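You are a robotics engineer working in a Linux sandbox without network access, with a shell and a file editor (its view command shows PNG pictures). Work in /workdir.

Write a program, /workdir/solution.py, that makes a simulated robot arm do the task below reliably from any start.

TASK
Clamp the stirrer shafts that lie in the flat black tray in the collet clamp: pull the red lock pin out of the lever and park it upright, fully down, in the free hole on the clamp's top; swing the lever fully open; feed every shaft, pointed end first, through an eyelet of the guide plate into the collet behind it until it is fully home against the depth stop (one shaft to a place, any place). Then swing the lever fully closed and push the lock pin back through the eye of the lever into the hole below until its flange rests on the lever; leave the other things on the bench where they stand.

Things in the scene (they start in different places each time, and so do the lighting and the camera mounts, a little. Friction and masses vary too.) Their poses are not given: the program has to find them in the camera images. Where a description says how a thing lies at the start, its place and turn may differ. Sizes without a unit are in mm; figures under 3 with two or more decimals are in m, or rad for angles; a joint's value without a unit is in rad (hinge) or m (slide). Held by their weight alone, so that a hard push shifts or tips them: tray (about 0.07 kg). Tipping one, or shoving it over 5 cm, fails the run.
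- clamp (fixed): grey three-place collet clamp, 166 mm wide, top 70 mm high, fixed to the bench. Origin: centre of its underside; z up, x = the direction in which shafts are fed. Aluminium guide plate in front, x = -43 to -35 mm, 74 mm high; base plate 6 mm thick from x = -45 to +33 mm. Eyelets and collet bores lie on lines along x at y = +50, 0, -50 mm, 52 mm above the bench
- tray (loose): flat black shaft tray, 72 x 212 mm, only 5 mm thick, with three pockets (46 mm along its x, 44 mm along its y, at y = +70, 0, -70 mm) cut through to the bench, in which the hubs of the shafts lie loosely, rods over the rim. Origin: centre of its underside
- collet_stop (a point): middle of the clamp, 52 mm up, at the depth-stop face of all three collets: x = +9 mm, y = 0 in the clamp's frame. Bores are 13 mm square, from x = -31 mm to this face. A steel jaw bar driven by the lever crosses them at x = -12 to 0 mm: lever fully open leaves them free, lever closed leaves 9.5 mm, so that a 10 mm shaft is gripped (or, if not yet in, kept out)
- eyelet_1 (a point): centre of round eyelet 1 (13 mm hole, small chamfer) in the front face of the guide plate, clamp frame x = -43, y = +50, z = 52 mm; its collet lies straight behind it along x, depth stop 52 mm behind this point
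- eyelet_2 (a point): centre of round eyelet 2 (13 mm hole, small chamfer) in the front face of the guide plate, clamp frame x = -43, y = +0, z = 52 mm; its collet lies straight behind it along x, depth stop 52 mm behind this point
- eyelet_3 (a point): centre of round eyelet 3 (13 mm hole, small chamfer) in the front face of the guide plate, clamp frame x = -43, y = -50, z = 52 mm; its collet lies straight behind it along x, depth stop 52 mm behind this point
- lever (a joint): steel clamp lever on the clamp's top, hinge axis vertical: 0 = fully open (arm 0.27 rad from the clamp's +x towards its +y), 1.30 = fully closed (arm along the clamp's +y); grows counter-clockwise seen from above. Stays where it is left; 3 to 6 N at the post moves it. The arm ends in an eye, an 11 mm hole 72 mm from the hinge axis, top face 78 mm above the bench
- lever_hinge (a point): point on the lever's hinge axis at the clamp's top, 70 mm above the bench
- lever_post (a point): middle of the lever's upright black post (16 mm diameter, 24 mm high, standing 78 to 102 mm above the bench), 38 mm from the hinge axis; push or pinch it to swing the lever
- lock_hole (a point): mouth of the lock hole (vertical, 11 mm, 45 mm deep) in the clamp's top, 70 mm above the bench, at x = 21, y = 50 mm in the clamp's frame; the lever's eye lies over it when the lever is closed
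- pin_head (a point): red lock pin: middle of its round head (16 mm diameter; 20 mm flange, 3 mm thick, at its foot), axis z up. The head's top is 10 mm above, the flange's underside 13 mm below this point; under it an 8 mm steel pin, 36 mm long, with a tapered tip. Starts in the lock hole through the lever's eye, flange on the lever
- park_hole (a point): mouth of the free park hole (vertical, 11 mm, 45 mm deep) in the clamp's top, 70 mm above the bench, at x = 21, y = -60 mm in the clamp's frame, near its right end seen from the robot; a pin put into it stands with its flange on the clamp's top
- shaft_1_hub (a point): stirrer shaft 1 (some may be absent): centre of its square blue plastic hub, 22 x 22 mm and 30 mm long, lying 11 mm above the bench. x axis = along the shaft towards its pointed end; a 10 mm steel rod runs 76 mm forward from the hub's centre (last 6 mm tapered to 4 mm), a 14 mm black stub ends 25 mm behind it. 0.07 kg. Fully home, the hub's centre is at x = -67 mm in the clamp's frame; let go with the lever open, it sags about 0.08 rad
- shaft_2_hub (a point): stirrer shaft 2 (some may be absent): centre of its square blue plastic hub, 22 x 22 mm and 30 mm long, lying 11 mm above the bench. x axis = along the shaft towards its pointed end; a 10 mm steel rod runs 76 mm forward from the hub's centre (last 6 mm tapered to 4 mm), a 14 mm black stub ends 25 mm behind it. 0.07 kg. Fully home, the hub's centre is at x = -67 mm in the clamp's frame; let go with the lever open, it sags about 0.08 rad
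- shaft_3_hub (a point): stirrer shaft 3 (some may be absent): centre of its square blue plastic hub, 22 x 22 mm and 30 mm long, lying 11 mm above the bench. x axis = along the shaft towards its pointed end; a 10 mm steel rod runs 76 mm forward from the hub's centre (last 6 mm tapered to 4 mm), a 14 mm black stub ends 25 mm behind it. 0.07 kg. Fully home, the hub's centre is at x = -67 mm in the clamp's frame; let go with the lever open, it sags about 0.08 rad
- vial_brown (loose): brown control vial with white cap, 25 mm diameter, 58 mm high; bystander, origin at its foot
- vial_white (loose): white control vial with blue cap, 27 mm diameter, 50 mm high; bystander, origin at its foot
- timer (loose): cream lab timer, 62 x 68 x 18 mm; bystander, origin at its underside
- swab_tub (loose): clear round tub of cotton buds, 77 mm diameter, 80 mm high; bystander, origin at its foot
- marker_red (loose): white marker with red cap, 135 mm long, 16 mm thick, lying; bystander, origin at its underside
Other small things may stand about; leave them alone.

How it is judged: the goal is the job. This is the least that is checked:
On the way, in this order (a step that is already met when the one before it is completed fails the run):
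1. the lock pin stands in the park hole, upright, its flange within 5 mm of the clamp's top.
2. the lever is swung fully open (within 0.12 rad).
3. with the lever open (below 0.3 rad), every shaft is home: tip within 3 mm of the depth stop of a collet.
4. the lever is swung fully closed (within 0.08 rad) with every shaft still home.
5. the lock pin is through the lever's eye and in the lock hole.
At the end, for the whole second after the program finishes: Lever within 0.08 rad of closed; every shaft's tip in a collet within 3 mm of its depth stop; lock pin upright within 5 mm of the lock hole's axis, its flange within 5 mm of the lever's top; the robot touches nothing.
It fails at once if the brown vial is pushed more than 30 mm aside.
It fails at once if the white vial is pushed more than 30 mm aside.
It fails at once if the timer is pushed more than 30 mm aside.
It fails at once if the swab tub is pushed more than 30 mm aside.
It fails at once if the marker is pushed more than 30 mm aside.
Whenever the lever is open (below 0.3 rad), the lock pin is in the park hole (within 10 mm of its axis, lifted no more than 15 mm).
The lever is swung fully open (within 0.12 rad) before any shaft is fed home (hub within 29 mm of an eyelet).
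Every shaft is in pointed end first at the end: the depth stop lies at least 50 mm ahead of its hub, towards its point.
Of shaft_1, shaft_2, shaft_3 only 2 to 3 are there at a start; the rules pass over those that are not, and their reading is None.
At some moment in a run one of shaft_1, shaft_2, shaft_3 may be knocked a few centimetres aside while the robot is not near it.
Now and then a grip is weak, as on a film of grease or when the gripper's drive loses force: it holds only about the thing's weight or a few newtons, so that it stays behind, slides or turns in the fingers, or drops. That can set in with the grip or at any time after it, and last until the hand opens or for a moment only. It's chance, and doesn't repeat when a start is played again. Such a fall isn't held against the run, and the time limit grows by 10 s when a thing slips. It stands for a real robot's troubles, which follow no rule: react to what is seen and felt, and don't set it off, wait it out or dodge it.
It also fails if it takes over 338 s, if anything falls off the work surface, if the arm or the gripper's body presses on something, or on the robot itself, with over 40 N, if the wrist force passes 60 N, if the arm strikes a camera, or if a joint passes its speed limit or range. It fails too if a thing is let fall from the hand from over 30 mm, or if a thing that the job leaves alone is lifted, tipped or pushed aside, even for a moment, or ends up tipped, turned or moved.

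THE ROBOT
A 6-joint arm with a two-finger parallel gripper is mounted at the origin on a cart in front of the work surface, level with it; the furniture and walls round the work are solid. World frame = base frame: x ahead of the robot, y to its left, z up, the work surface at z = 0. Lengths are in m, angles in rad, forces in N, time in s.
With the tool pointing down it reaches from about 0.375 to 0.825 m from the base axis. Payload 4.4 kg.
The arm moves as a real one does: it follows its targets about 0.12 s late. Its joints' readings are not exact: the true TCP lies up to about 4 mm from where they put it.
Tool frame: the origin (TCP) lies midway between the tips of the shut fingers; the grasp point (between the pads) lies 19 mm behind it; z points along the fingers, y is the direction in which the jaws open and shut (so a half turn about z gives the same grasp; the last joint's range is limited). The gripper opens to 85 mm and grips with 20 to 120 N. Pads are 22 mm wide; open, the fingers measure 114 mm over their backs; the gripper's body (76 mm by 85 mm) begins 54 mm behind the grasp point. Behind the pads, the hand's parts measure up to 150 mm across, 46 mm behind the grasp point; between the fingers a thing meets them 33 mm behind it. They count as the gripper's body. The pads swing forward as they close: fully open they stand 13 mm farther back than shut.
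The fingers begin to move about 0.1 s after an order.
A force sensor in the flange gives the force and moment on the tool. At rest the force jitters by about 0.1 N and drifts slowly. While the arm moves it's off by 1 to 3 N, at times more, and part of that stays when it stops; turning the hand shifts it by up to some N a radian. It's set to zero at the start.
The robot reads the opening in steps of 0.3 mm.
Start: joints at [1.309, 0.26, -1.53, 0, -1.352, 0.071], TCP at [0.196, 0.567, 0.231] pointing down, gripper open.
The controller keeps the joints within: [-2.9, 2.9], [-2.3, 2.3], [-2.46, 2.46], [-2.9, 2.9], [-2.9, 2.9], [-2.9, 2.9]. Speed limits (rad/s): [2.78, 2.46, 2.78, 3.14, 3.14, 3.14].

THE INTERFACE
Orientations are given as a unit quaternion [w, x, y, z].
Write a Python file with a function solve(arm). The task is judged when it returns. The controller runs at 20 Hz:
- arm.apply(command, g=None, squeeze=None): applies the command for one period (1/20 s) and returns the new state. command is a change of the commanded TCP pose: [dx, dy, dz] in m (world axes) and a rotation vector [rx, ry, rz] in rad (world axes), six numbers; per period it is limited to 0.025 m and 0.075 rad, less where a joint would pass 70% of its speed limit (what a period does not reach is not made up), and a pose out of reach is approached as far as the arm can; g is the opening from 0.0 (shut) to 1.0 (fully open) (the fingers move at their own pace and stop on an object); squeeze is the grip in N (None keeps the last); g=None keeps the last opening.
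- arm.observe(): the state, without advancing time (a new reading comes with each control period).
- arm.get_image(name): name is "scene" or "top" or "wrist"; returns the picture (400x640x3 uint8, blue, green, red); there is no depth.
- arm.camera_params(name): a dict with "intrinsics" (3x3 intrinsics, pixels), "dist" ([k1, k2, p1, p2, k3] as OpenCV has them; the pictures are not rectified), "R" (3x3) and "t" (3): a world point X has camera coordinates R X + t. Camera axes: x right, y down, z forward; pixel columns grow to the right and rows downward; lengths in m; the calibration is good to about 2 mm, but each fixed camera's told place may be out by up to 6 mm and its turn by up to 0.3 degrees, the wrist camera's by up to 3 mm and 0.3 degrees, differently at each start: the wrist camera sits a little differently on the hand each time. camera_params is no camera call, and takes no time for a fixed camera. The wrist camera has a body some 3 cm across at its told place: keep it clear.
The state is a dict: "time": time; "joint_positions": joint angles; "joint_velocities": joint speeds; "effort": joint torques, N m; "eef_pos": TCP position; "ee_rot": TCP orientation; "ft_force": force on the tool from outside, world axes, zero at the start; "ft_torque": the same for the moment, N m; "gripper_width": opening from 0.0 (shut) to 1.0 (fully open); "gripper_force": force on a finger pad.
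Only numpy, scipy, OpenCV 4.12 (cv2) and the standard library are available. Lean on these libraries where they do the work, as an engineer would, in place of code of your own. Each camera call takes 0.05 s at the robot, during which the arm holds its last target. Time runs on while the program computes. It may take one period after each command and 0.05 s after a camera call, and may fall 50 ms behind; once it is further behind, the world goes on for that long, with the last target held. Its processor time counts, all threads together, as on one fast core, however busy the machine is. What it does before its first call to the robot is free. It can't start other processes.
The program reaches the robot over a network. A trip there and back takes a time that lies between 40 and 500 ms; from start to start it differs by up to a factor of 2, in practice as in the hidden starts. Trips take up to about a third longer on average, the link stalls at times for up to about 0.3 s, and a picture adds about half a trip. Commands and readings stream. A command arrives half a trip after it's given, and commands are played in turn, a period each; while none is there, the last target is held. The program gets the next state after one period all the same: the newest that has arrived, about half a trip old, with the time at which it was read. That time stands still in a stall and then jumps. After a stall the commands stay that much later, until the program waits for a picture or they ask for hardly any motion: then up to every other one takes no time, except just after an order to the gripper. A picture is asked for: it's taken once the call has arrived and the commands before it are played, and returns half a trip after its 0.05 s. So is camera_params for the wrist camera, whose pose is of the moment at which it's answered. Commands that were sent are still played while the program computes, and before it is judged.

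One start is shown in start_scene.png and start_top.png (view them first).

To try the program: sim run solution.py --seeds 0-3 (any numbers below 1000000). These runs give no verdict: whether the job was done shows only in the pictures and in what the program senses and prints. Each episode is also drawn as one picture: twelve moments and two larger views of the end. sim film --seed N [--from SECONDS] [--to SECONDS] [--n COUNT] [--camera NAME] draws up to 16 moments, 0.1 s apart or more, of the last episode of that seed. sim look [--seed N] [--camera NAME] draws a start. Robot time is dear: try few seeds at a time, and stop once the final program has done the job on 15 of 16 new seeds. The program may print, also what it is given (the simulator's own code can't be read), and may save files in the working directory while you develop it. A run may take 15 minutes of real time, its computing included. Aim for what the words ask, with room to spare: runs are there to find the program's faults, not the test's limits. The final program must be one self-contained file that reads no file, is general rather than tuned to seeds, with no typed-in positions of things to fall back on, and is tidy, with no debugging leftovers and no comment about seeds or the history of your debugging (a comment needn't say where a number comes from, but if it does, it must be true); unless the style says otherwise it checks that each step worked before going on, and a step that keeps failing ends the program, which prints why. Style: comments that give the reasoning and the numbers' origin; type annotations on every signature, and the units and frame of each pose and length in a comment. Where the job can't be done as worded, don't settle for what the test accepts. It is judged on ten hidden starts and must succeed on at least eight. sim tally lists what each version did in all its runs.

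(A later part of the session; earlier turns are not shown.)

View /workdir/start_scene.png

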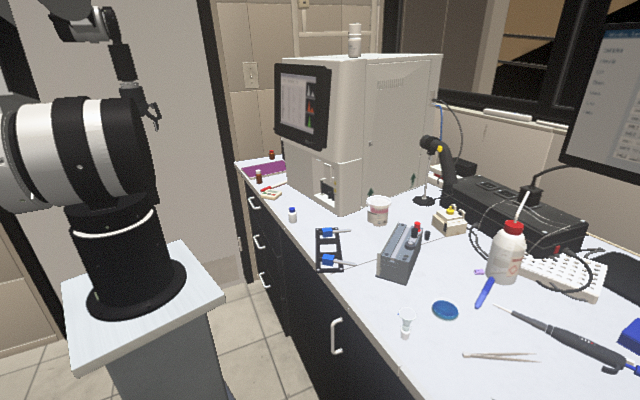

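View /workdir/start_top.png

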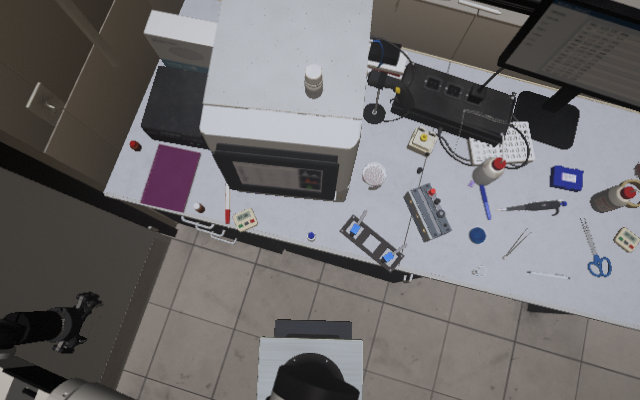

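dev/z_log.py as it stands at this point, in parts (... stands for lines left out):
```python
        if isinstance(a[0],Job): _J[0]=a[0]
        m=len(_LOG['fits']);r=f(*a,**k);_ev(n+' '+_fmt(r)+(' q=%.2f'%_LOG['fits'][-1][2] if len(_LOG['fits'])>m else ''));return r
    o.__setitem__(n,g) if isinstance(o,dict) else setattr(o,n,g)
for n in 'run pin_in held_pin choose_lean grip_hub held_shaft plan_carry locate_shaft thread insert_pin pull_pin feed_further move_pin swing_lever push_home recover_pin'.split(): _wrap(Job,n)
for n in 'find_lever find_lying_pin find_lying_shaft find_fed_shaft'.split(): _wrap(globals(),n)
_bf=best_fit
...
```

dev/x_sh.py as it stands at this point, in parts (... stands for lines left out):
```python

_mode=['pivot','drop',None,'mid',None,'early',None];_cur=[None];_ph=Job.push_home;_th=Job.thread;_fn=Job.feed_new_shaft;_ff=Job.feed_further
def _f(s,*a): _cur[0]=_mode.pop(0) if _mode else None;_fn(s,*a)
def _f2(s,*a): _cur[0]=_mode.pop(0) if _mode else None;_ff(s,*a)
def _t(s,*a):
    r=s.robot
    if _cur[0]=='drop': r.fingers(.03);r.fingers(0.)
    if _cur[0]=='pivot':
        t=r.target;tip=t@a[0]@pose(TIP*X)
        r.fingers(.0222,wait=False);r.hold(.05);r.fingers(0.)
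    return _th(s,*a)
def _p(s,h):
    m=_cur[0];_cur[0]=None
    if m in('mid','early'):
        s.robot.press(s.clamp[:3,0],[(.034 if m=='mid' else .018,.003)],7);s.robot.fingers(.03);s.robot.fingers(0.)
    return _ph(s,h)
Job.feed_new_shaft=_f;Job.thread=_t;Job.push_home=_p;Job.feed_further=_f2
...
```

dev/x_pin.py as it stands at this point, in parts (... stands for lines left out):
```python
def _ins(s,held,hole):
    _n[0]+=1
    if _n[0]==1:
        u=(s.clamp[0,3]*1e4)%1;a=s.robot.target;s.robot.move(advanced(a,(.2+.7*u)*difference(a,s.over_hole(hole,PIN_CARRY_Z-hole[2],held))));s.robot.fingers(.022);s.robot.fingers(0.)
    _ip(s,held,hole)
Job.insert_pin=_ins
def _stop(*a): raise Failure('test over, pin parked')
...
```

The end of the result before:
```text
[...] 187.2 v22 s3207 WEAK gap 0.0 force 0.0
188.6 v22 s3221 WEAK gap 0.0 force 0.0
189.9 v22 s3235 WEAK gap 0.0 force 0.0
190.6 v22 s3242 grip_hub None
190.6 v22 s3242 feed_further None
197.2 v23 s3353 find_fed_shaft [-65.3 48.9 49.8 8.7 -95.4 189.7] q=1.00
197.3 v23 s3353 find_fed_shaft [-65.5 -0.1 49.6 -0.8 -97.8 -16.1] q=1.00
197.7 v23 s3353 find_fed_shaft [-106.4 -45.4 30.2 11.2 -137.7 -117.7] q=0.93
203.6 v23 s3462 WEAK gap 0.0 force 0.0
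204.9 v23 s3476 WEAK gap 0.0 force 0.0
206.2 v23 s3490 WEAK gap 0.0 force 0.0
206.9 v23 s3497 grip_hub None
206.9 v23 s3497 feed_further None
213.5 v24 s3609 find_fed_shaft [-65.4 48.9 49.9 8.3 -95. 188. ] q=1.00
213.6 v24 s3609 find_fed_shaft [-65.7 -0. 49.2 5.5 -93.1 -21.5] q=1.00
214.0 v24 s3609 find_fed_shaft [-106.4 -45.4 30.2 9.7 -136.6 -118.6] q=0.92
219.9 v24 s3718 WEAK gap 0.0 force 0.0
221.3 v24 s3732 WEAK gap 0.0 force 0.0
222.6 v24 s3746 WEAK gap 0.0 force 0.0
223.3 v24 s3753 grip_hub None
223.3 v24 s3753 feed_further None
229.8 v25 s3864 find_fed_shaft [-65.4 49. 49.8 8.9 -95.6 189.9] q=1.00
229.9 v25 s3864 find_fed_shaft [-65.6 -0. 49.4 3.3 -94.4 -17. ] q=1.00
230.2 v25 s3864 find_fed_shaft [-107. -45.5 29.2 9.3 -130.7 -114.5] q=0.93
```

```bash
cd /workdir; python3 dev/show.py 16 22; cp dev/m.png dev/a.png;  python3 dev/show.py 4 21; cp dev/m.png dev/b.png; python3 dev/zoom.py 3:4,6,11 5:6 6:4;  python3 -c "
import cv2,numpy as np
cv2.imwrite('dev/m2.png',np.hstack([cv2.imread('dev/'+f)[:,:960] for f in('a.png','b.png')]))"; sim film --seed 16 --from 168 --to 173 --n 8 --camera wrist; python3 dev/show.py 3 s 830 1000 7
```

View /workdir/dev/m.png

View /workdir/dev/m2.png

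```text
picture: /workdir/pics/part_0_16.png
830 48.93 [ 21.  143.2 133.4] [ 13.3 140.  139.1] [0. 0. 0.] 16.2 25
837 49.34 [ 21.  143.  107.1] [ 14.2 141.  136. ] [ 0.1 -0.3  0.7] 16.2 25
844 49.68 [ 21.  142.8  77.2] [ 14.2 140.9 111.4] [-0.3 -0.6  0.2] 16.2 25
851 50.04 [ 21.1 142.7  65.2] [ 13.1 139.6  76.6] [-0.2 -1.2 -0.3] 16.2 25
858 50.38 [ 21.1 141.9  65. ] [ 13.6 139.8  65.4] [ 0.1  0.1 -0.1] 16.2 25
865 50.73 [ 21.  137.2  65. ] [ 13.3 139.5  64.3] [ 0.1 -0.3  0.3] 16.2 25
872 51.08 [ 21.  134.7  65. ] [ 10.4 135.7  60.9] [ 0.1 -0.   0.3] 16.2 25
879 51.38 [ 21.  134.6  65.2] [ 13.8 132.4  66.1] [ 0.1  0.1 -0.4] 16.2 25
886 51.78 [ 21.  134.   66.9] [ 13.9 132.2  66. ] [-0.2  0.1 -0.4] 16.2 25
893 52.14 [ 21.  132.3  71. ] [ 14.2 131.5  65.9] [-0.1  0.1 -0.5] 16.2 25
900 52.49 [ 21.  128.9  77.2] [ 14.4 130.   71.3] [ 0.2 -0.   0.2] 16.2 25
907 52.84 [ 21.  123.2  84.4] [ 13.9 126.1  77.4] [0.3 2.9 0.3] 16.2 25
914 53.19 [ 21.  115.4  91. ] [ 13.8 120.8  85.4] [0.1 0.1 0.1] 16.2 25
921 53.52 [ 21.  106.6  95.9] [ 13.7 112.5  90.8] [ 0.6  0.2 -0.3] 16.2 25
928 53.86 [21.  98.4 98.6] [ 13.7 104.3  95.8] [ 0.1 -0.3 -0.5] 16.2 25
935 54.23 [21.  92.1 99.6] [13.1 95.1 98.5] [ 0.2 -0.1 -0.1] 16.2 25
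942 54.58 [21.  88.4 99.8] [12.8 88.5 99.7] [ 0.3 -0.   0.5] 16.2 25
949 54.95 [21.  87.2 99.9] [13.6 85.3 99.9] [0.3 0.3 0.1] 16.2 25
956 55.29 [ 21.   87.4 101.6] [13.7 84.2 99.9] [-0.   0.2  0. ] 16.2 25
963 55.63 [ 21.   87.5 102.5] [ 13.9  84.3 100.7] [-0.   0.   0.1] 16.2 25
970 55.93 [ 21.   87.7 103.4] [ 14.1  84.5 101.4] [ 0.2 -0.1  0.5] 16.2 25
977 56.34 [ 21.   87.8 104.3] [ 12.5  83.2 101.4] [ 0.3 -0.3 -0.3] 16.2 25
984 56.67 [ 21.   88.6 109.1] [ 14.2  84.6 104.9] [ 0.1  0.2 -0.1] 16.2 25
991 57.02 [ 21.   92.2 130.7] [ 13.8  84.3 108. ] [ 0.3 -0.  -0.3] 16.2 25
998 57.39 [ 21.   95.2 148.2] [ 14.4  89.4 132.9] [-0.1 -0.3 -0.5] 16.2 25
```

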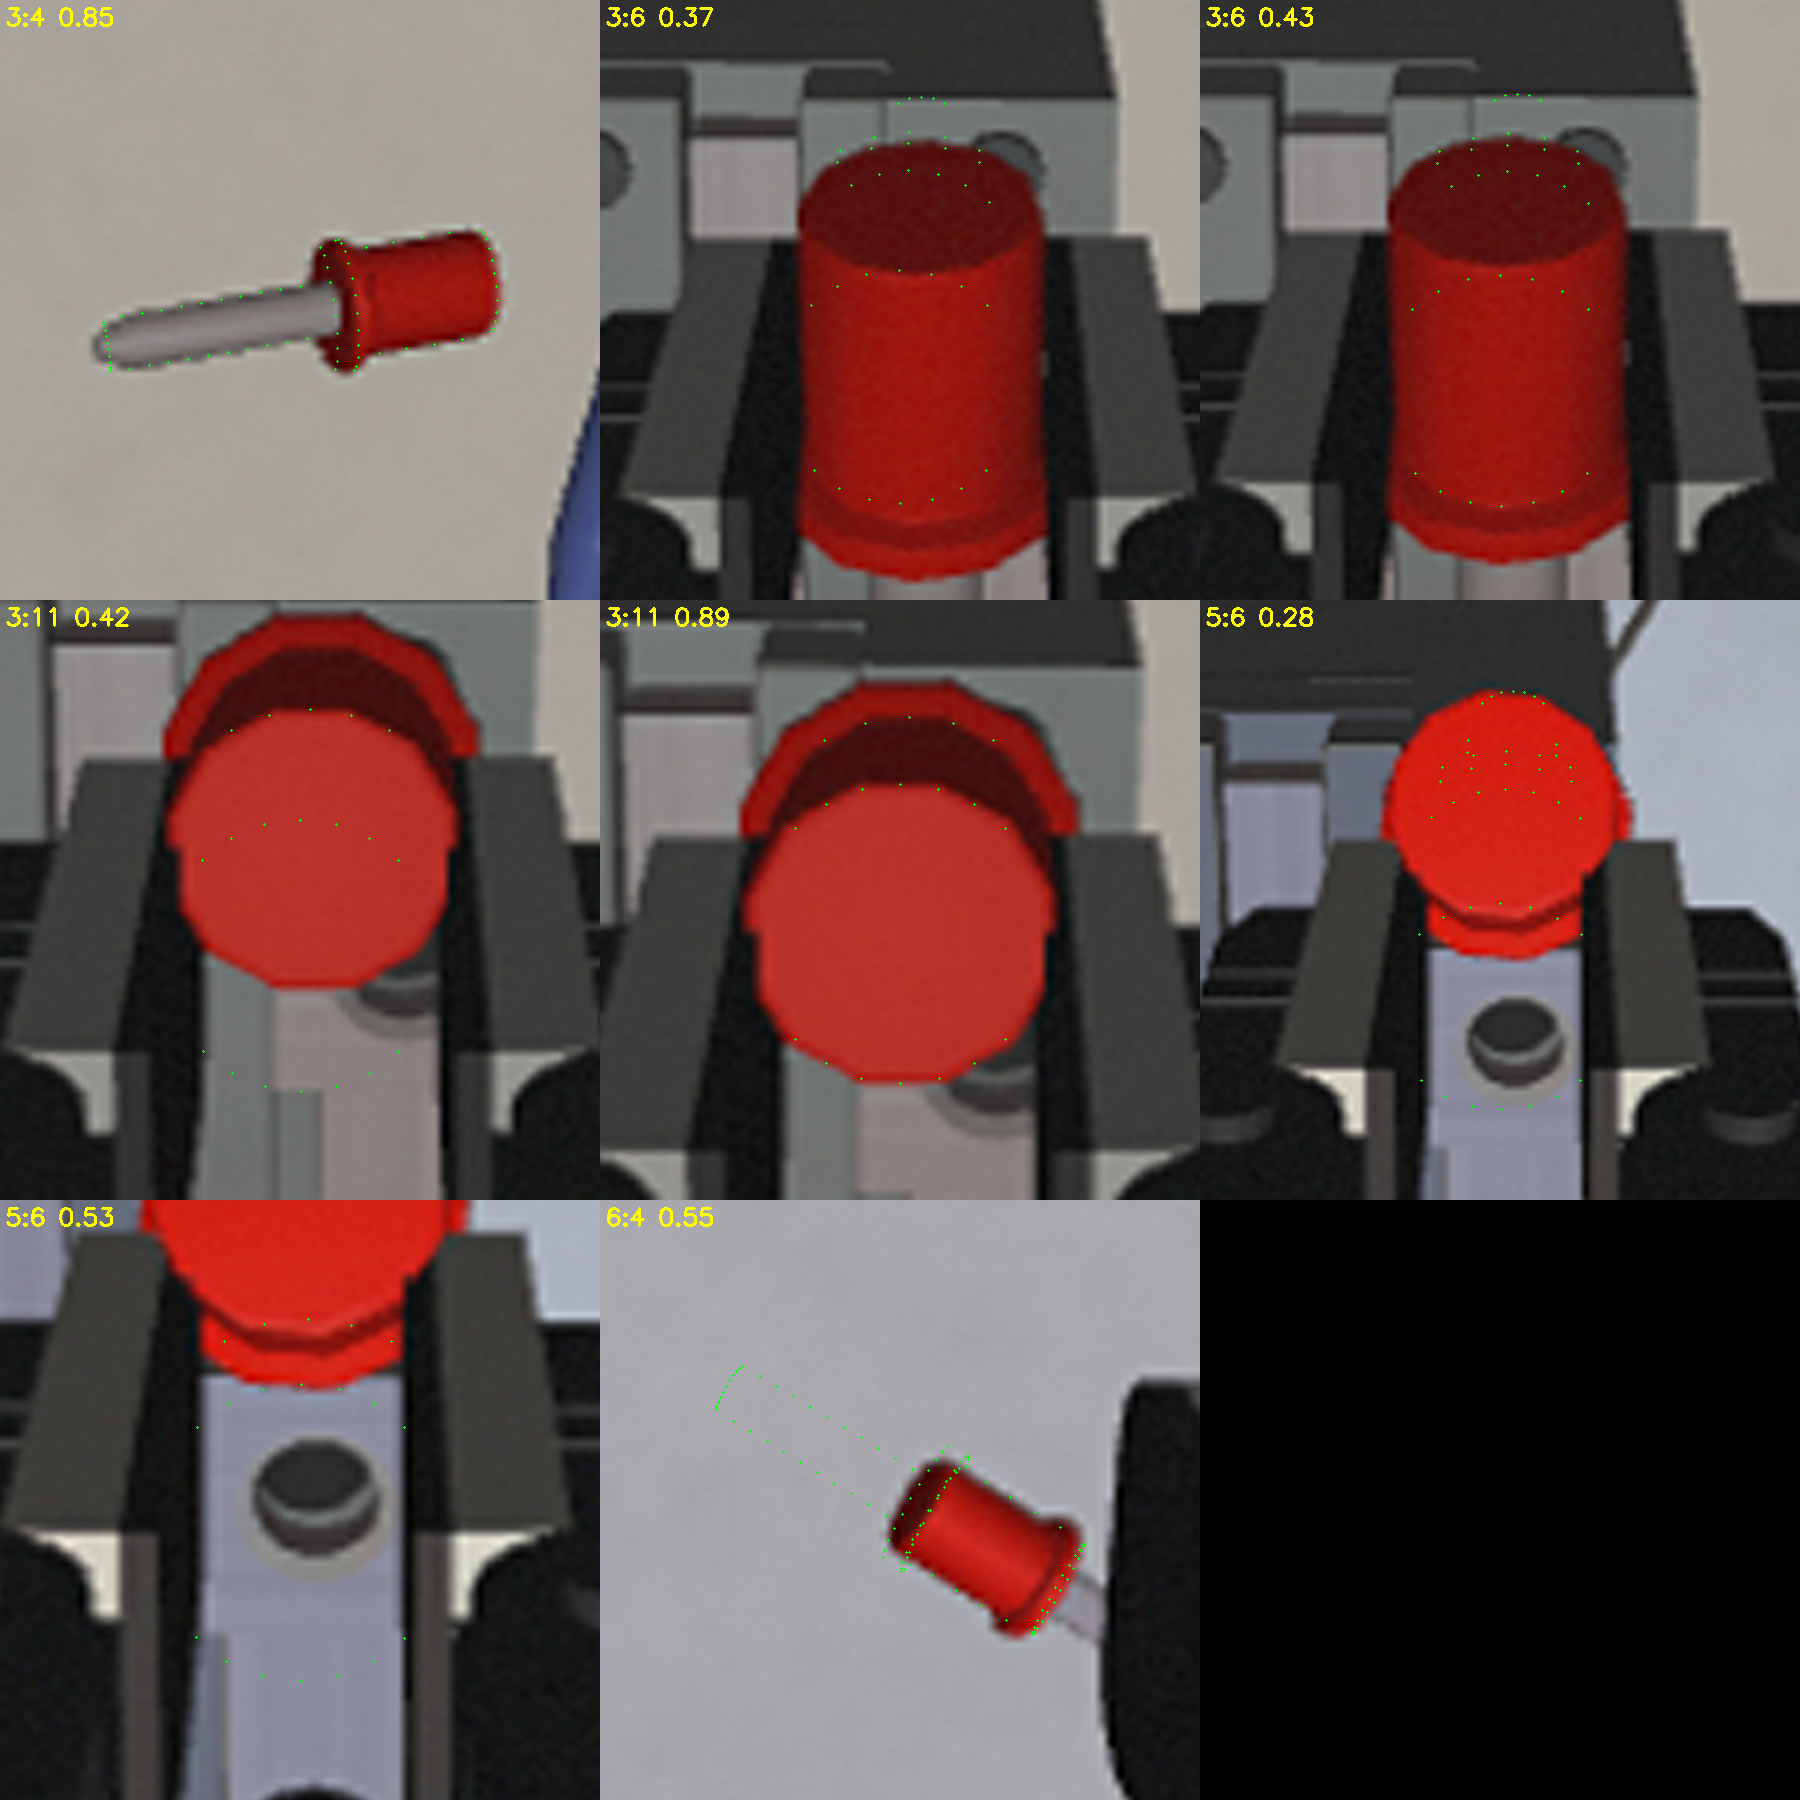

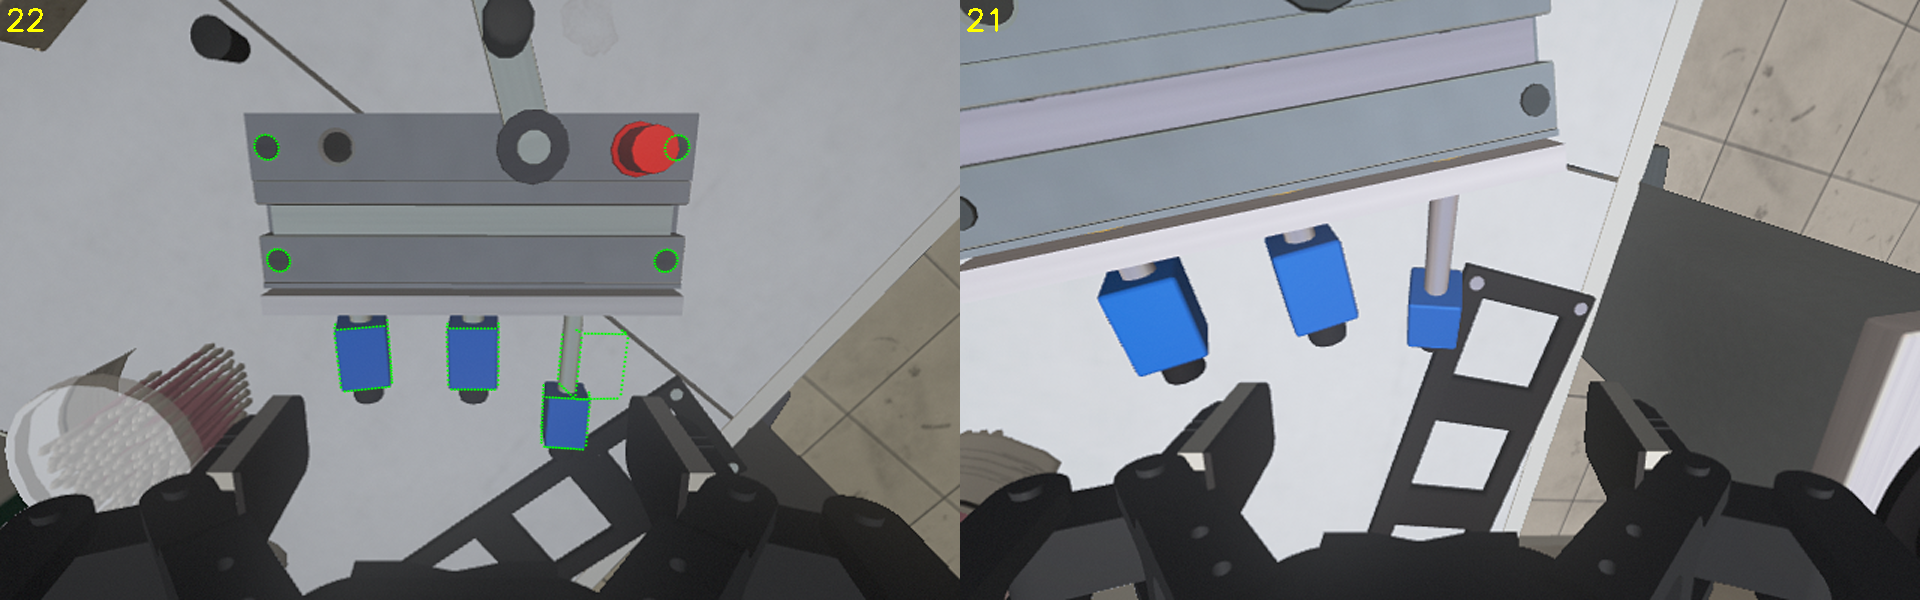

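```bash
cd /workdir; python3 - <<'E'
exec(open('dev/ed.py').read())
sub('c_rob.py','''                break
        return View(''','''                break
        # A command cut short at a speed or reach limit is not made up, which would leave the
        # sum of commands off for good. At rest the arm is otherwise within about 3 mm of it.
        error = difference(self.target, self.tool)
        if exact and (norm(error[:3]) > 4 * MM or norm(error[3:]) > 0.015):
            self.target = self.tool
        return View(''','''                return True
            self.fingers(width + 9 * MM)
''','''                return True
            if self.gap < width / 3:
                break
            self.fingers(width + 9 * MM)
''','(width - 5 * MM < self.gap < width + 1.5 * MM','(width - 5 * MM < self.gap < width + 2.5 * MM','angle / 0.7','angle / 0.65')
sub('b_vis.py','(-8, 0.3), (-14, 0.35))','(-8, 0.3), (-14, 0.35), (-20, 0.48))','''                # Resting on flange and tip, it slopes by 6 mm in 32 mm.
                guesses = [pose(spot, yaw, 0.19 - np.pi / 2) @ pose(-11 * MM * Z)
                           for yaw in np.arange(-np.pi, np.pi, 0.15)]''','''                # It rests on its flange and on either its tip or its head.
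                guesses = [pose(spot, yaw, slope - np.pi / 2) @ pose(-11 * MM * Z)
                           for yaw in np.arange(-np.pi, np.pi, 0.15) for slope in (0.19, -0.1)]''','shaft[2, 3] > 22 * MM:','droop(shaft) < 0.05 and aims_at(shaft, carry(clamp, eyelet)):','def find_fed_shaft','''def aims_at(shaft: Pose, point: Array) -> bool:
    """Whether the rod passes within 12 mm of a world point (m)."""
    return norm(carry(inv(shaft), point)[1:]) < 12 * MM


def find_fed_shaft''')
sub('b_vis.py','droop(shaft) < 0.05 and ','')
block('b_vis.py','    # Only a shaft with one side','        shaft = find_shaft(view, guesses, LYING','''    # Mostly it lies flat; else one side is up on the tray's rim, or it leans on the clamp.
    for pitch, roll in ((0.02, 0.0), (0.02, 0.25), (0.02, -0.25), (-0.45, 0.0)):
        guesses = [pose(spot, yaw, pitch, roll) for yaw in np.arange(-np.pi, np.pi, 0.21)]
''')
block('d_job.py','    def insert_pin','    # ---- the lever','''    def insert_pin(self, held: Pose, hole: Array) -> None:
        """Push the held pin (tool frame) down a hole. Returns with it in, or dropped."""
        robot = self.robot
        # The pads fix the pin across the jaws, so a miss is searched for along them.
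        for offset in (0, 2.5, -2.5, 0):
            if norm((robot.target - self.seat(hole))[:2, 3]) > 20 * MM:
                robot.move(self.over_hole(hole, PIN_CARRY_Z - hole[2], held))
                robot.move(self.over_hole(hole, 10 * MM, held))
            held = self.held_pin(held)
            if held is not None and abs(slant(held)) > MAX_SLANT:
                robot.withdraw((PIN_TURN_Z - robot.target[2, 3]) * Z)
                held = self.right_pin(held)
            elif held is not None:
                robot.move(self.over_hole(hole + offset * MM * Y, 2 * MM, held), 0.01)
                stages = [(15 * MM, 3 * MM), (35 * MM, 6 * MM), (PIN_LENGTH + 2.5 * MM, MM)]
                depth = robot.press(-self.clamp[:3, 2], stages, 8) - 2 * MM
                if depth > PIN_LENGTH / 2 or robot.is_empty():
                    return
                robot.withdraw((depth + 10 * MM) * Z)
            if held is None:
                return
        raise Failure("the pin keeps catching at the mouth of its hole")

    def held_pin(self, held: Pose, exact: bool = False) -> Optional[Pose]:
        """The pin in the tool frame, given where it was in it; None if the hand is empty. That it
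        has not slid is tried first: one picture tells its distance less well than the grip did."""
        view = self.robot.look(exact)
        if self.robot.is_empty():
            return None
        for xs, zs, turns, give, needed in (
                ((-2, 2), (0,), (0, -0.1, 0.1), 0.3 * MM, 0.7),
                ((-2, 2), (3, 0, -4, -8), (0, -0.2, 0.2), 2 * MM, 0.7),
                ((-8, -4, 0, 4, 8), (0, -6), np.arange(-1, 1.1, 0.2), 2 * MM, 0.6)):
            guesses = [view.tool @ held @ pose(PIN_PIVOT + np.array([x, 0, z]) * MM, pitch=turn)
                       @ pose(-PIN_PIVOT) for x, z, turn in product(xs, zs, turns)]
            spread = (2 * MM, 0.5 * MM, give, 0.003, 0.05, 1e-4)
            pin = find_pin(view, guesses, spread, needed, held_pin_outline)
            if pin is not None:
                return inv(view.tool) @ pin
        return held  # felt but not made out: the force guard has to catch a miss

    def recover_pin(self) -> Optional[Pose]:
        """Pick up a dropped pin by its head; return it, upright again, in the tool frame."""
        robot = self.robot
        for offset in ((0, 0, 0.1), (0.03, -0.09, 0.08), (0.03, 0.05, 0.1)):
            robot.travel(shifted(self.side_view(), self.clamp[:3, :3] @ offset))
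            first = robot.look()
            pin = find_lying_pin(first, self.clamp)
            if pin is not None:
                break
        else:
            raise Failure("the pin is in neither hole and is not to be seen around the clamp")
        # side is +1 if the tip will point to the tool's +x; the other grip would turn further.
        side = -1 if pin[:3, 2] @ self.clamp[:3, 1] > 0 else 1

        def grip_of(lying: Pose) -> Pose:
            yaw = np.arctan2(-side * lying[1, 2], -side * lying[0, 2])
            return pose(carry(lying, 16 * MM * Z) - 5 * MM * Z, yaw) @ DOWN

        robot.travel(raised(grip_of(pin)) @ pose(-0.02 * Z))
        pin, _ = fit([first, robot.look()], pin_outline, pin, LYING_PIN_SPREAD, (8, 6, 4, 3, 2))
        robot.fingers(28 * MM, wait=False)
        robot.travel(shifted(grip_of(pin), 22 * MM * Z))
        if robot.press(-Z, [(22 * MM, 2.5 * MM)], 5) < 18 * MM or not robot.grip(PIN_WIDTH):
            return None
        held = inv(robot.tool) @ pin @ pose(yaw=0 if side > 0 else np.pi)
        held[1, 3] = 0.0
        robot.withdraw((PIN_TURN_Z - robot.target[2, 3]) * Z)
        return self.right_pin(held)

    def right_pin(self, held: Pose) -> Optional[Pose]:
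        """Turn the held pin (tool frame) in line with the fingers: its tip is set against an end
        face of the clamp and its head is led round the tip, turning between the pads."""
        robot = self.robot

        def leading(angle: float, standoff: float = 0.0) -> Pose:
            """Tool pose with the pin slanted by angle (rad), its tip standoff (m) from the face."""
            arm = PIN_PIVOT[2] + PIN_LENGTH - 3 * MM
            y = 87 * MM + standoff + arm * abs(np.sin(angle))  # end face plus the shank's radius
            pivot = (HINGE[0], -np.sign(slant(held)) * y, 50 * MM + arm * np.cos(angle))
            return self.clamp @ pose(pivot, np.pi / 2) @ DOWN @ pose(-carry(held, PIN_PIVOT))

        for _ in range(3):
            # A level pin would only be pushed along its length, so at first the hand leans.
            lean = np.sign(slant(held)) * max(abs(slant(held)) - 1.1, 0)
            start = leading(slant(held) - lean, 8 * MM)
            robot.travel(shifted(start, (PIN_TURN_Z - start[2, 3]) * Z))
            robot.look()
            pivot = pose(carry(held, PIN_PIVOT))

            def swung(part: float, standoff: float = 0.0) -> Pose:
                return (leading((slant(held) - lean) * (1 - part), standoff)
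                        @ pivot @ pose(pitch=-lean * (1 - part)) @ inv(pivot))

            robot.move(swung(0, 8 * MM), 0.04)
            robot.move(swung(0), 0.008)
            robot.follow(swung, 4.0)
            back = -np.sign(slant(held)) * 8 * MM * self.clamp[:3, 1]
            robot.withdraw((PIN_TURN_Z - robot.target[2, 3]) * Z + back)
            held = self.held_pin(pivot @ DOWN @ pose(-PIN_PIVOT), exact=True)
            if held is None or abs(slant(held)) < MAX_SLANT:
                return held
        raise Failure("the pin could not be turned upright in the fingers")

''')
sub('d_job.py','robot.grip(16 * MM)','robot.grip(PIN_WIDTH)','robot.holds(16 * MM)','robot.holds(PIN_WIDTH)','WAIT_X = PLATE','''PIN_TURN_Z = 0.16  # world, m; with the fingertips this high the pin is clear however it is held
PIN_PIVOT = 14 * MM * Z  # pin frame, m: the middle of the gripped part, about which it turns
MAX_SLANT = 0.2  # rad; a pin held less askew than this is brought upright by leaning the hand
WAIT_X = PLATE''','def raised','''def slant(held: Pose) -> float:
    """Angle (rad) by which the tip of a held pin (tool frame) is swung towards the tool's +x."""
    return float(np.arctan2(-held[0, 2], -held[2, 2]))


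def raised''','''        if robot.gap > HUB_WIDTH / 3:  # it has slipped in the fingers: lay it back to grip anew
            for waypoint in way[::-1]:
                robot.move(waypoint, 0.08)
            robot.fingers(0.0, 20.0, wait=False)
            robot.press(-Z, [(lift - 12 * MM, 5 * MM), (lift - MM, 2 * MM)], 15)
''','''        if not robot.is_empty():  # it has slipped in the fingers: lay it back to grip it anew
            for waypoint in way[::-1]:
                robot.move(waypoint, 0.08)
            self.lay_down()

    def lay_down(self) -> None:
        """Lower a shaft from the bores' height. The lightest grip lets a drooping one turn back."""
        drop = BORE_Z - HUB_HALF[2]
        self.robot.fingers(0.0, 20.0, wait=False)
        self.robot.press(-Z, [(drop - 12 * MM, 4 * MM), (drop - MM, 2 * MM)], 15)
''','''            if x > HOME_X - 15 * MM:  # far enough in to hang by itself
                return True
            if robot.gap < HUB_WIDTH - 4 * MM:
                return True
''','''            if x > HANGING_X:
                return True
            if robot.is_empty():
                return False
''','\n\n\ndef hub_grip','\nHANGING_X = HOME_X - 12 * MM  # clamp frame; from here on, the collet bears a shaft that is let go\n\n\ndef hub_grip',
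'''        lift = self.clamp[2, 3] + BORE_Z - shaft[2, 3]
        robot.withdraw(lift * Z)
''','''        if droop(shaft) < -0.25:  # it leans on the clamp, perhaps with its point in an eyelet
            level = pose(carry(shaft, TIP * X), heading(shaft)) @ pose((-TIP - 18 * MM) * X)
            robot.move(roomiest(level @ pose(roll=r) @ inv(held) for r in (0, roll)), 0.015)
        lift = self.clamp[2, 3] + BORE_Z - (robot.target @ held)[2, 3]
        robot.withdraw(max(lift, 3 * MM) * Z)
''','''            if abs(shaft[2, 1]) < 0.1:  # a hub is either flat or has one side well up on the rim
''','''            if shaft[2, 2] > np.cos(0.1):  # a hub is either flat or rests well up on something
''','product(np.arange(-4, 5) * 0.08','product(np.arange(-4, 6) * 0.08','''            hover = shaft @ hub_grip(tilt) @ pose(-0.08 * Z)
            robot.travel(hover)
''','''            robot.travel(shaft @ hub_grip(tilt) @ pose(-0.08 * Z))
''','''            if fed[place] is None:
                self.feed_new_shaft(place, [p for p in self.places if fed[p] is not None])
''','''            if fed[place] is None or fed[place][2, 3] < 33 * MM:  # else its hub is on the bench
                self.feed_new_shaft(place, [p for p in self.places if p != place and fed[p] is not None])
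''')
sub('d_job.py','''            self.push_home(held)


''','''            x = self.push_home(held)
            if x < HANGING_X and not robot.is_empty():
                robot.withdraw((WAIT_X - x) * self.clamp[:3, 0])
                self.lay_down()


''')
sub('c_rob.py','    def holds(','''    def is_empty(self) -> bool:
        """Whether the fingers have closed further than any held part would let them."""
        return self.gap < 6 * MM

    def holds(''')
sub('z_log.py','locate_shaft thread','right_pin locate_shaft thread')
sub('x_sh.py',"_mode=['pivot','drop',None,'mid',None,'early',None]","_mode=[['mid',None,'late',None,'early',None],['early',None,'back',None,'mid',None],['drop',None,'mid',None,'back',None]][SEED%3]","if m in('mid','early'):","if m in('mid','early','late'):","(.034 if m=='mid' else .018,","(dict(mid=.034,early=.016,late=.042)[m],","    if _cur[0]=='pivot':","    if _cur[0]=='back': return False\n    if _cur[0]=='pivot':","s.robot.fingers(0.)\n    return _ph","s.robot.fingers(0.);return -.1\n    return _ph")
E
sed -i 's#(cat solution.py $EXTRA; sed "s/SEED/$s/" dev/z_log.py)#cat solution.py $EXTRA dev/z_log.py | sed "s/SEED/$s/"#' dev/go.sh
EXTRA=dev/x_pin.py dev/go.sh 3 5 6;  for s in 3 5 6; do python3 dev/show.py $s | tail -n +8; done; EXTRA=dev/x_sh.py dev/go.sh 9 16 23; for s in 9 16 23; do python3 dev/show.py $s | tail -n +16| grep -v -e clamp -e 'fed_shaft None'; done
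```

```text
undefined PIN_WIDTH
27.8 v3 s462 clamp ([ 0. 0.1 -0. -0.3 0.7 1.9] 1.000)
28.0 v3 s462 pin_in None q=0.46
28.2 v3 s462 pin_in None q=0.41
31.0 v4 s505 find_lying_pin [ 119. 3.2 11. -2825.4 -1475.5 -134.2] q=0.85
58.4 v6 s1009 held_pin [ 0. -0. -10. 0. -0. -0.] q=0.43
58.4 v6 s1009 recover_pin [ 0. -0. -10. 0. -0. -0.] q=0.43
62.2 v7 s1073 held_pin [ 0. -0. -10. 0. -0. -0.] q=0.47
67.8 v7 s1183 insert_pin None q=0.47
72.3 v8 s1260 clamp ([ 0. 0. 0. 0.5 -0.4 1.2] 0.938)
72.6 v8 s1260 pin_in None q=0.50
72.8 v8 s1260 pin_in None q=0.37
75.9 v9 s1303 find_lying_pin [ 13.4 -65.8 86.7 -1815.1 -1518. 272.3] q=0.71
99.6 v11 s1745 held_pin [ 2.6 0.1 -10.6 -0. 306.6 -0. ] q=0.89
99.6 v11 s1745 recover_pin [ 2.6 0.1 -10.6 -0. 306.6 -0. ] q=0.89
103.3 v12 s1810 held_pin [ 2.6 0. -10.3 0. 313.5 0.2] q=0.89
108.5 v13 s1908 held_pin [ 2.7 0.1 -10. 0. 313. 0.3] q=1.00
113.8 v14 s2005 held_pin [ -2.3 0.2 -7.9 0.1 549.6 0.4] q=0.84
29.2 v2 s430 held_pin [-0.6 -0. -6.7 -0.6 1.1 0.2] q=0.50
29.2 v2 s430 insert_pin None q=0.50
32.8 v3 s483 clamp ([-0.1 0.2 0.1 -0.5 1.6 3.4] 1.000)
33.1 v3 s483 pin_in None q=0.35
33.2 v3 s483 pin_in None q=0.35
36.4 v4 s529 find_lying_pin [ 123.8 -35.3 17. -217. -1507.7 196.2] q=0.75
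66.1 v6 s1075 held_pin [ 0. -0. -10. 0. -0. -0.] q=0.53
66.1 v6 s1075 recover_pin [ 0. -0. -10. 0. -0. -0.] q=0.53
70.1 v7 s1139 held_pin [ 0. -0. -10. 0. -0. -0.] q=0.47
74.2 v7 s1222 insert_pin None q=0.47
78.1 v8 s1280 clamp ([-0.3 0.2 -0.3 -0.7 2.5 3.1] 0.878)
78.3 v8 s1280 pin_in None q=0.46
78.5 v8 s1280 pin_in None q=0.35
81.6 v9 s1326 find_lying_pin [ 20.9 -62.2 80.9 1471.6 -1542.9 -3085.3] q=0.81
107.7 v11 s1810 held_pin [ 4.4 0.1 -10.9 -0. 259.1 -0. ] q=0.84
107.7 v11 s1810 recover_pin [ 4.4 0.1 -10.9 -0. 259.1 -0. ] q=0.84
111.5 v12 s1875 held_pin [ 2.2 0.2 -10.2 0. 359.3 0.7] q=1.00
117.2 v13 s1977 held_pin [ 0. 0.2 -9.1 0.1 462.9 1.3] q=0.79
123.1 v14 s2084 held_pin [ 2.3 0.2 -10. -0. 359.8 2. ] q=0.92
130.0 v14 s2222 insert_pin None q=0.92
135.7 v15 s2317 clamp ([-0.5 0.5 0. 1. 1.3 1.9] 0.792)
135.8 v15 s2317 pin_in [ 20.6 -59.8 70. 1570.7 22.6 -5.9] q=0.98
135.8 v15 s2317 move_pin View(image=a q=0.98
29.5 v3 s460 clamp ([ 0. 0.1 -0. -0.2 0.7 2.1] 1.000)
29.7 v3 s460 pin_in None q=0.34
29.9 v3 s460 pin_in None q=0.44
33.0 v4 s504 find_lying_pin None q=0.55
undefined PIN_WIDTH
55.5 v6 s952 find_lying_shaft [-149. -115. 11.6 758.7 25. 20.2] q=0.98
55.5 v6 s952 moved 10
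55.5 v6 s952 choose_lean (0.000 0.300)
58.1 v7 s995 locate_shaft [-149.7 -115.4 12.1 762. 39. -2.3] q=0.98
58.1 v7 s995 choose_lean (0.000 0.300)
63.2 v7 s1083 grip_hub [ 0.3 0. 1.8 -0. 0.3 -0. ]
65.7 v7 s1132 plan_carry ([ -129.3 50.5 50.3 -0.1 -0.3 -2841.6])
69.7 v8 s1190 held_shaft [ -0.9 -0.7 -11.3 -7.4 283.7 -1.7] q=0.90
78.6 v8 s1366 push_home -0.066
78.6 v8 s1366 thread True q=0.90
84.1 v9 s1458 find_fed_shaft [-65.4 48.9 49.8 9.8 -92.5 192.4] q=1.00
87.8 v10 s1515 find_lying_shaft [-198.4 -52.2 11.8 629.8 46. 18. ] q=0.94
87.8 v10 s1515 moved 9
87.8 v10 s1515 choose_lean (-0.080 0.200)
90.3 v11 s1558 locate_shaft [-199.2 -52.3 10.4 627.4 25.6 -4. ] q=0.94
90.3 v11 s1558 choose_lean (-0.080 0.200)
95.9 v11 s1649 WEAK gap 21.7 force 6.8
97.8 v11 s1665 grip_hub [-0.7 0. 0.5 -0. 81.3 -0. ]
99.6 v11 s1701 plan_carry ([ -128.3 0.1 51.6 -16.2 -79.7 -2940.9])
103.3 v12 s1751 held_shaft None q=0.42
103.3 v12 s1751 thread False q=0.42
109.6 v13 s1850 find_fed_shaft [-65.5 49.8 49.9 -9.9 -85.8 292.3] q=1.00
116.4 v15 s1954 find_lying_shaft [-131.1 19.7 11.9 -126.1 25.3 2.9] q=1.00
116.4 v15 s1954 moved 98
116.4 v15 s1954 choose_lean (0.160 0.000)
120.5 v16 s2026 locate_shaft [-131.6 20.1 10.3 -128. 0.5 -6.6] q=1.00
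120.5 v16 s2026 choose_lean (0.240 0.000)
125.6 v16 s2115 grip_hub [ 1.2 -0. -0.8 0. -239.6 -0. ]
128.1 v16 s2166 plan_carry ([-131.8 20.3 112.7 -129.6 240.5 3134.8] [ -129.9 0.4 113. 0. 239.6 -3141.6] [ -130. 0. 53. 0. 239.6 -3141.6])
132.2 v17 s2237 held_shaft [ 0.6 -0. -2.8 1.9 -239.6 -0.6] q=0.96
139.9 v17 s2390 push_home -0.067
139.9 v17 s2390 thread True q=0.96
145.5 v18 s2481 find_fed_shaft [-65.3 49. 49.9 7.1 -95.6 193.8] q=1.00
145.6 v18 s2481 find_fed_shaft [-65.7 0. 49.4 -0.4 -83. -10.4] q=1.00
150.2 v19 s2556 find_lying_shaft [-239.2 5.4 10.5 421.9 43.2 11.2] q=0.96
150.2 v19 s2556 moved 9
150.2 v19 s2556 choose_lean (-0.080 0.000)
153.1 v20 s2599 locate_shaft [-240.4 5.4 9.3 421. 36.1 -3.9] q=0.96
153.1 v20 s2599 choose_lean (-0.080 0.000)
158.2 v20 s2688 grip_hub [-0.1 0. 0.9 -0. 80.5 -0. ]
160.5 v20 s2735 plan_carry ([ -164.9 -50. 51.1 -0. -80.5 -3141.6] [ -128.9 -50. 51.1 -0. -80.5 -3141.6])
163.9 v21 s2791 held_shaft [ 0.1 -0.1 1. 3.4 80.5 -0. ] q=0.90
174.9 v21 s2998 push_home -0.064
174.9 v21 s2998 thread True q=0.90
180.9 v22 s3098 find_fed_shaft [-65.5 49. 49.7 10.8 -92.1 187.6] q=1.00
181.0 v22 s3098 find_fed_shaft [-65.7 0. 49.2 3.8 -91.8 -13.7] q=1.00
181.3 v22 s3098 find_fed_shaft [-107. -45.6 29.2 8.2 -133. -115.3] q=0.93
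187.2 v22 s3207 WEAK gap 0.0 force 0.0
188.6 v22 s3221 WEAK gap 0.0 force 0.0
189.9 v22 s3235 WEAK gap 0.0 force 0.0
190.6 v22 s3242 grip_hub None
190.6 v22 s3242 feed_further None
197.2 v23 s3353 find_fed_shaft [-65.3 48.9 49.8 8.7 -95.4 189.7] q=1.00
197.3 v23 s3353 find_fed_shaft [-65.5 -0.1 49.6 -0.8 -97.8 -16.1] q=1.00
197.7 v23 s3353 find_fed_shaft [-106.4 -45.4 30.2 11.2 -137.7 -117.7] q=0.93
203.6 v23 s3462 WEAK gap 0.0 force 0.0
204.9 v23 s3476 WEAK gap 0.0 force 0.0
206.2 v23 s3490 WEAK gap 0.0 force 0.0
206.9 v23 s3497 grip_hub None
206.9 v23 s3497 feed_further None
213.5 v24 s3609 find_fed_shaft [-65.4 48.9 49.9 8.3 -95. 188. ] q=1.00
213.6 v24 s3609 find_fed_shaft [-65.7 -0. 49.2 5.5 -93.1 -21.5] q=1.00
214.0 v24 s3609 find_fed_shaft [-106.4 -45.4 30.2 9.7 -136.6 -118.6] q=0.92
219.9 v24 s3718 WEAK gap 0.0 force 0.0
221.3 v24 s3732 WEAK gap 0.0 force 0.0
222.6 v24 s3746 WEAK gap 0.0 force 0.0
223.3 v24 s3753 grip_hub None
223.3 v24 s3753 feed_further None
229.8 v25 s3864 find_fed_shaft [-65.4 49. 49.8 8.9 -95.6 189.9] q=1.00
229.9 v25 s3864 find_fed_shaft [-65.6 -0. 49.4 3.3 -94.4 -17. ] q=1.00
230.2 v25 s3864 find_fed_shaft [-107. -45.5 29.2 9.3 -130.7 -114.5] q=0.93
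Traceback (most recent call last):
  File "/workdir/dev/show.py", line 3, in <module>
    L=pickle.load(open(f'/workdir/dev/log_{sys.argv[1]}.pkl','rb'));a=sys.argv[2:]
                  ~~~~^^^^^^^^^^^^^^^^^^^^^^^^^^^^^^^^^^^^^^^^^^^^
FileNotFoundError: [Errno 2] No such file or directory: '/workdir/dev/log_9.pkl'
Traceback (most recent call last):
  File "/workdir/dev/show.py", line 3, in <module>
    L=pickle.load(open(f'/workdir/dev/log_{sys.argv[1]}.pkl','rb'));a=sys.argv[2:]
                  ~~~~^^^^^^^^^^^^^^^^^^^^^^^^^^^^^^^^^^^^^^^^^^^^
FileNotFoundError: [Errno 2] No such file or directory: '/workdir/dev/log_23.pkl'
```

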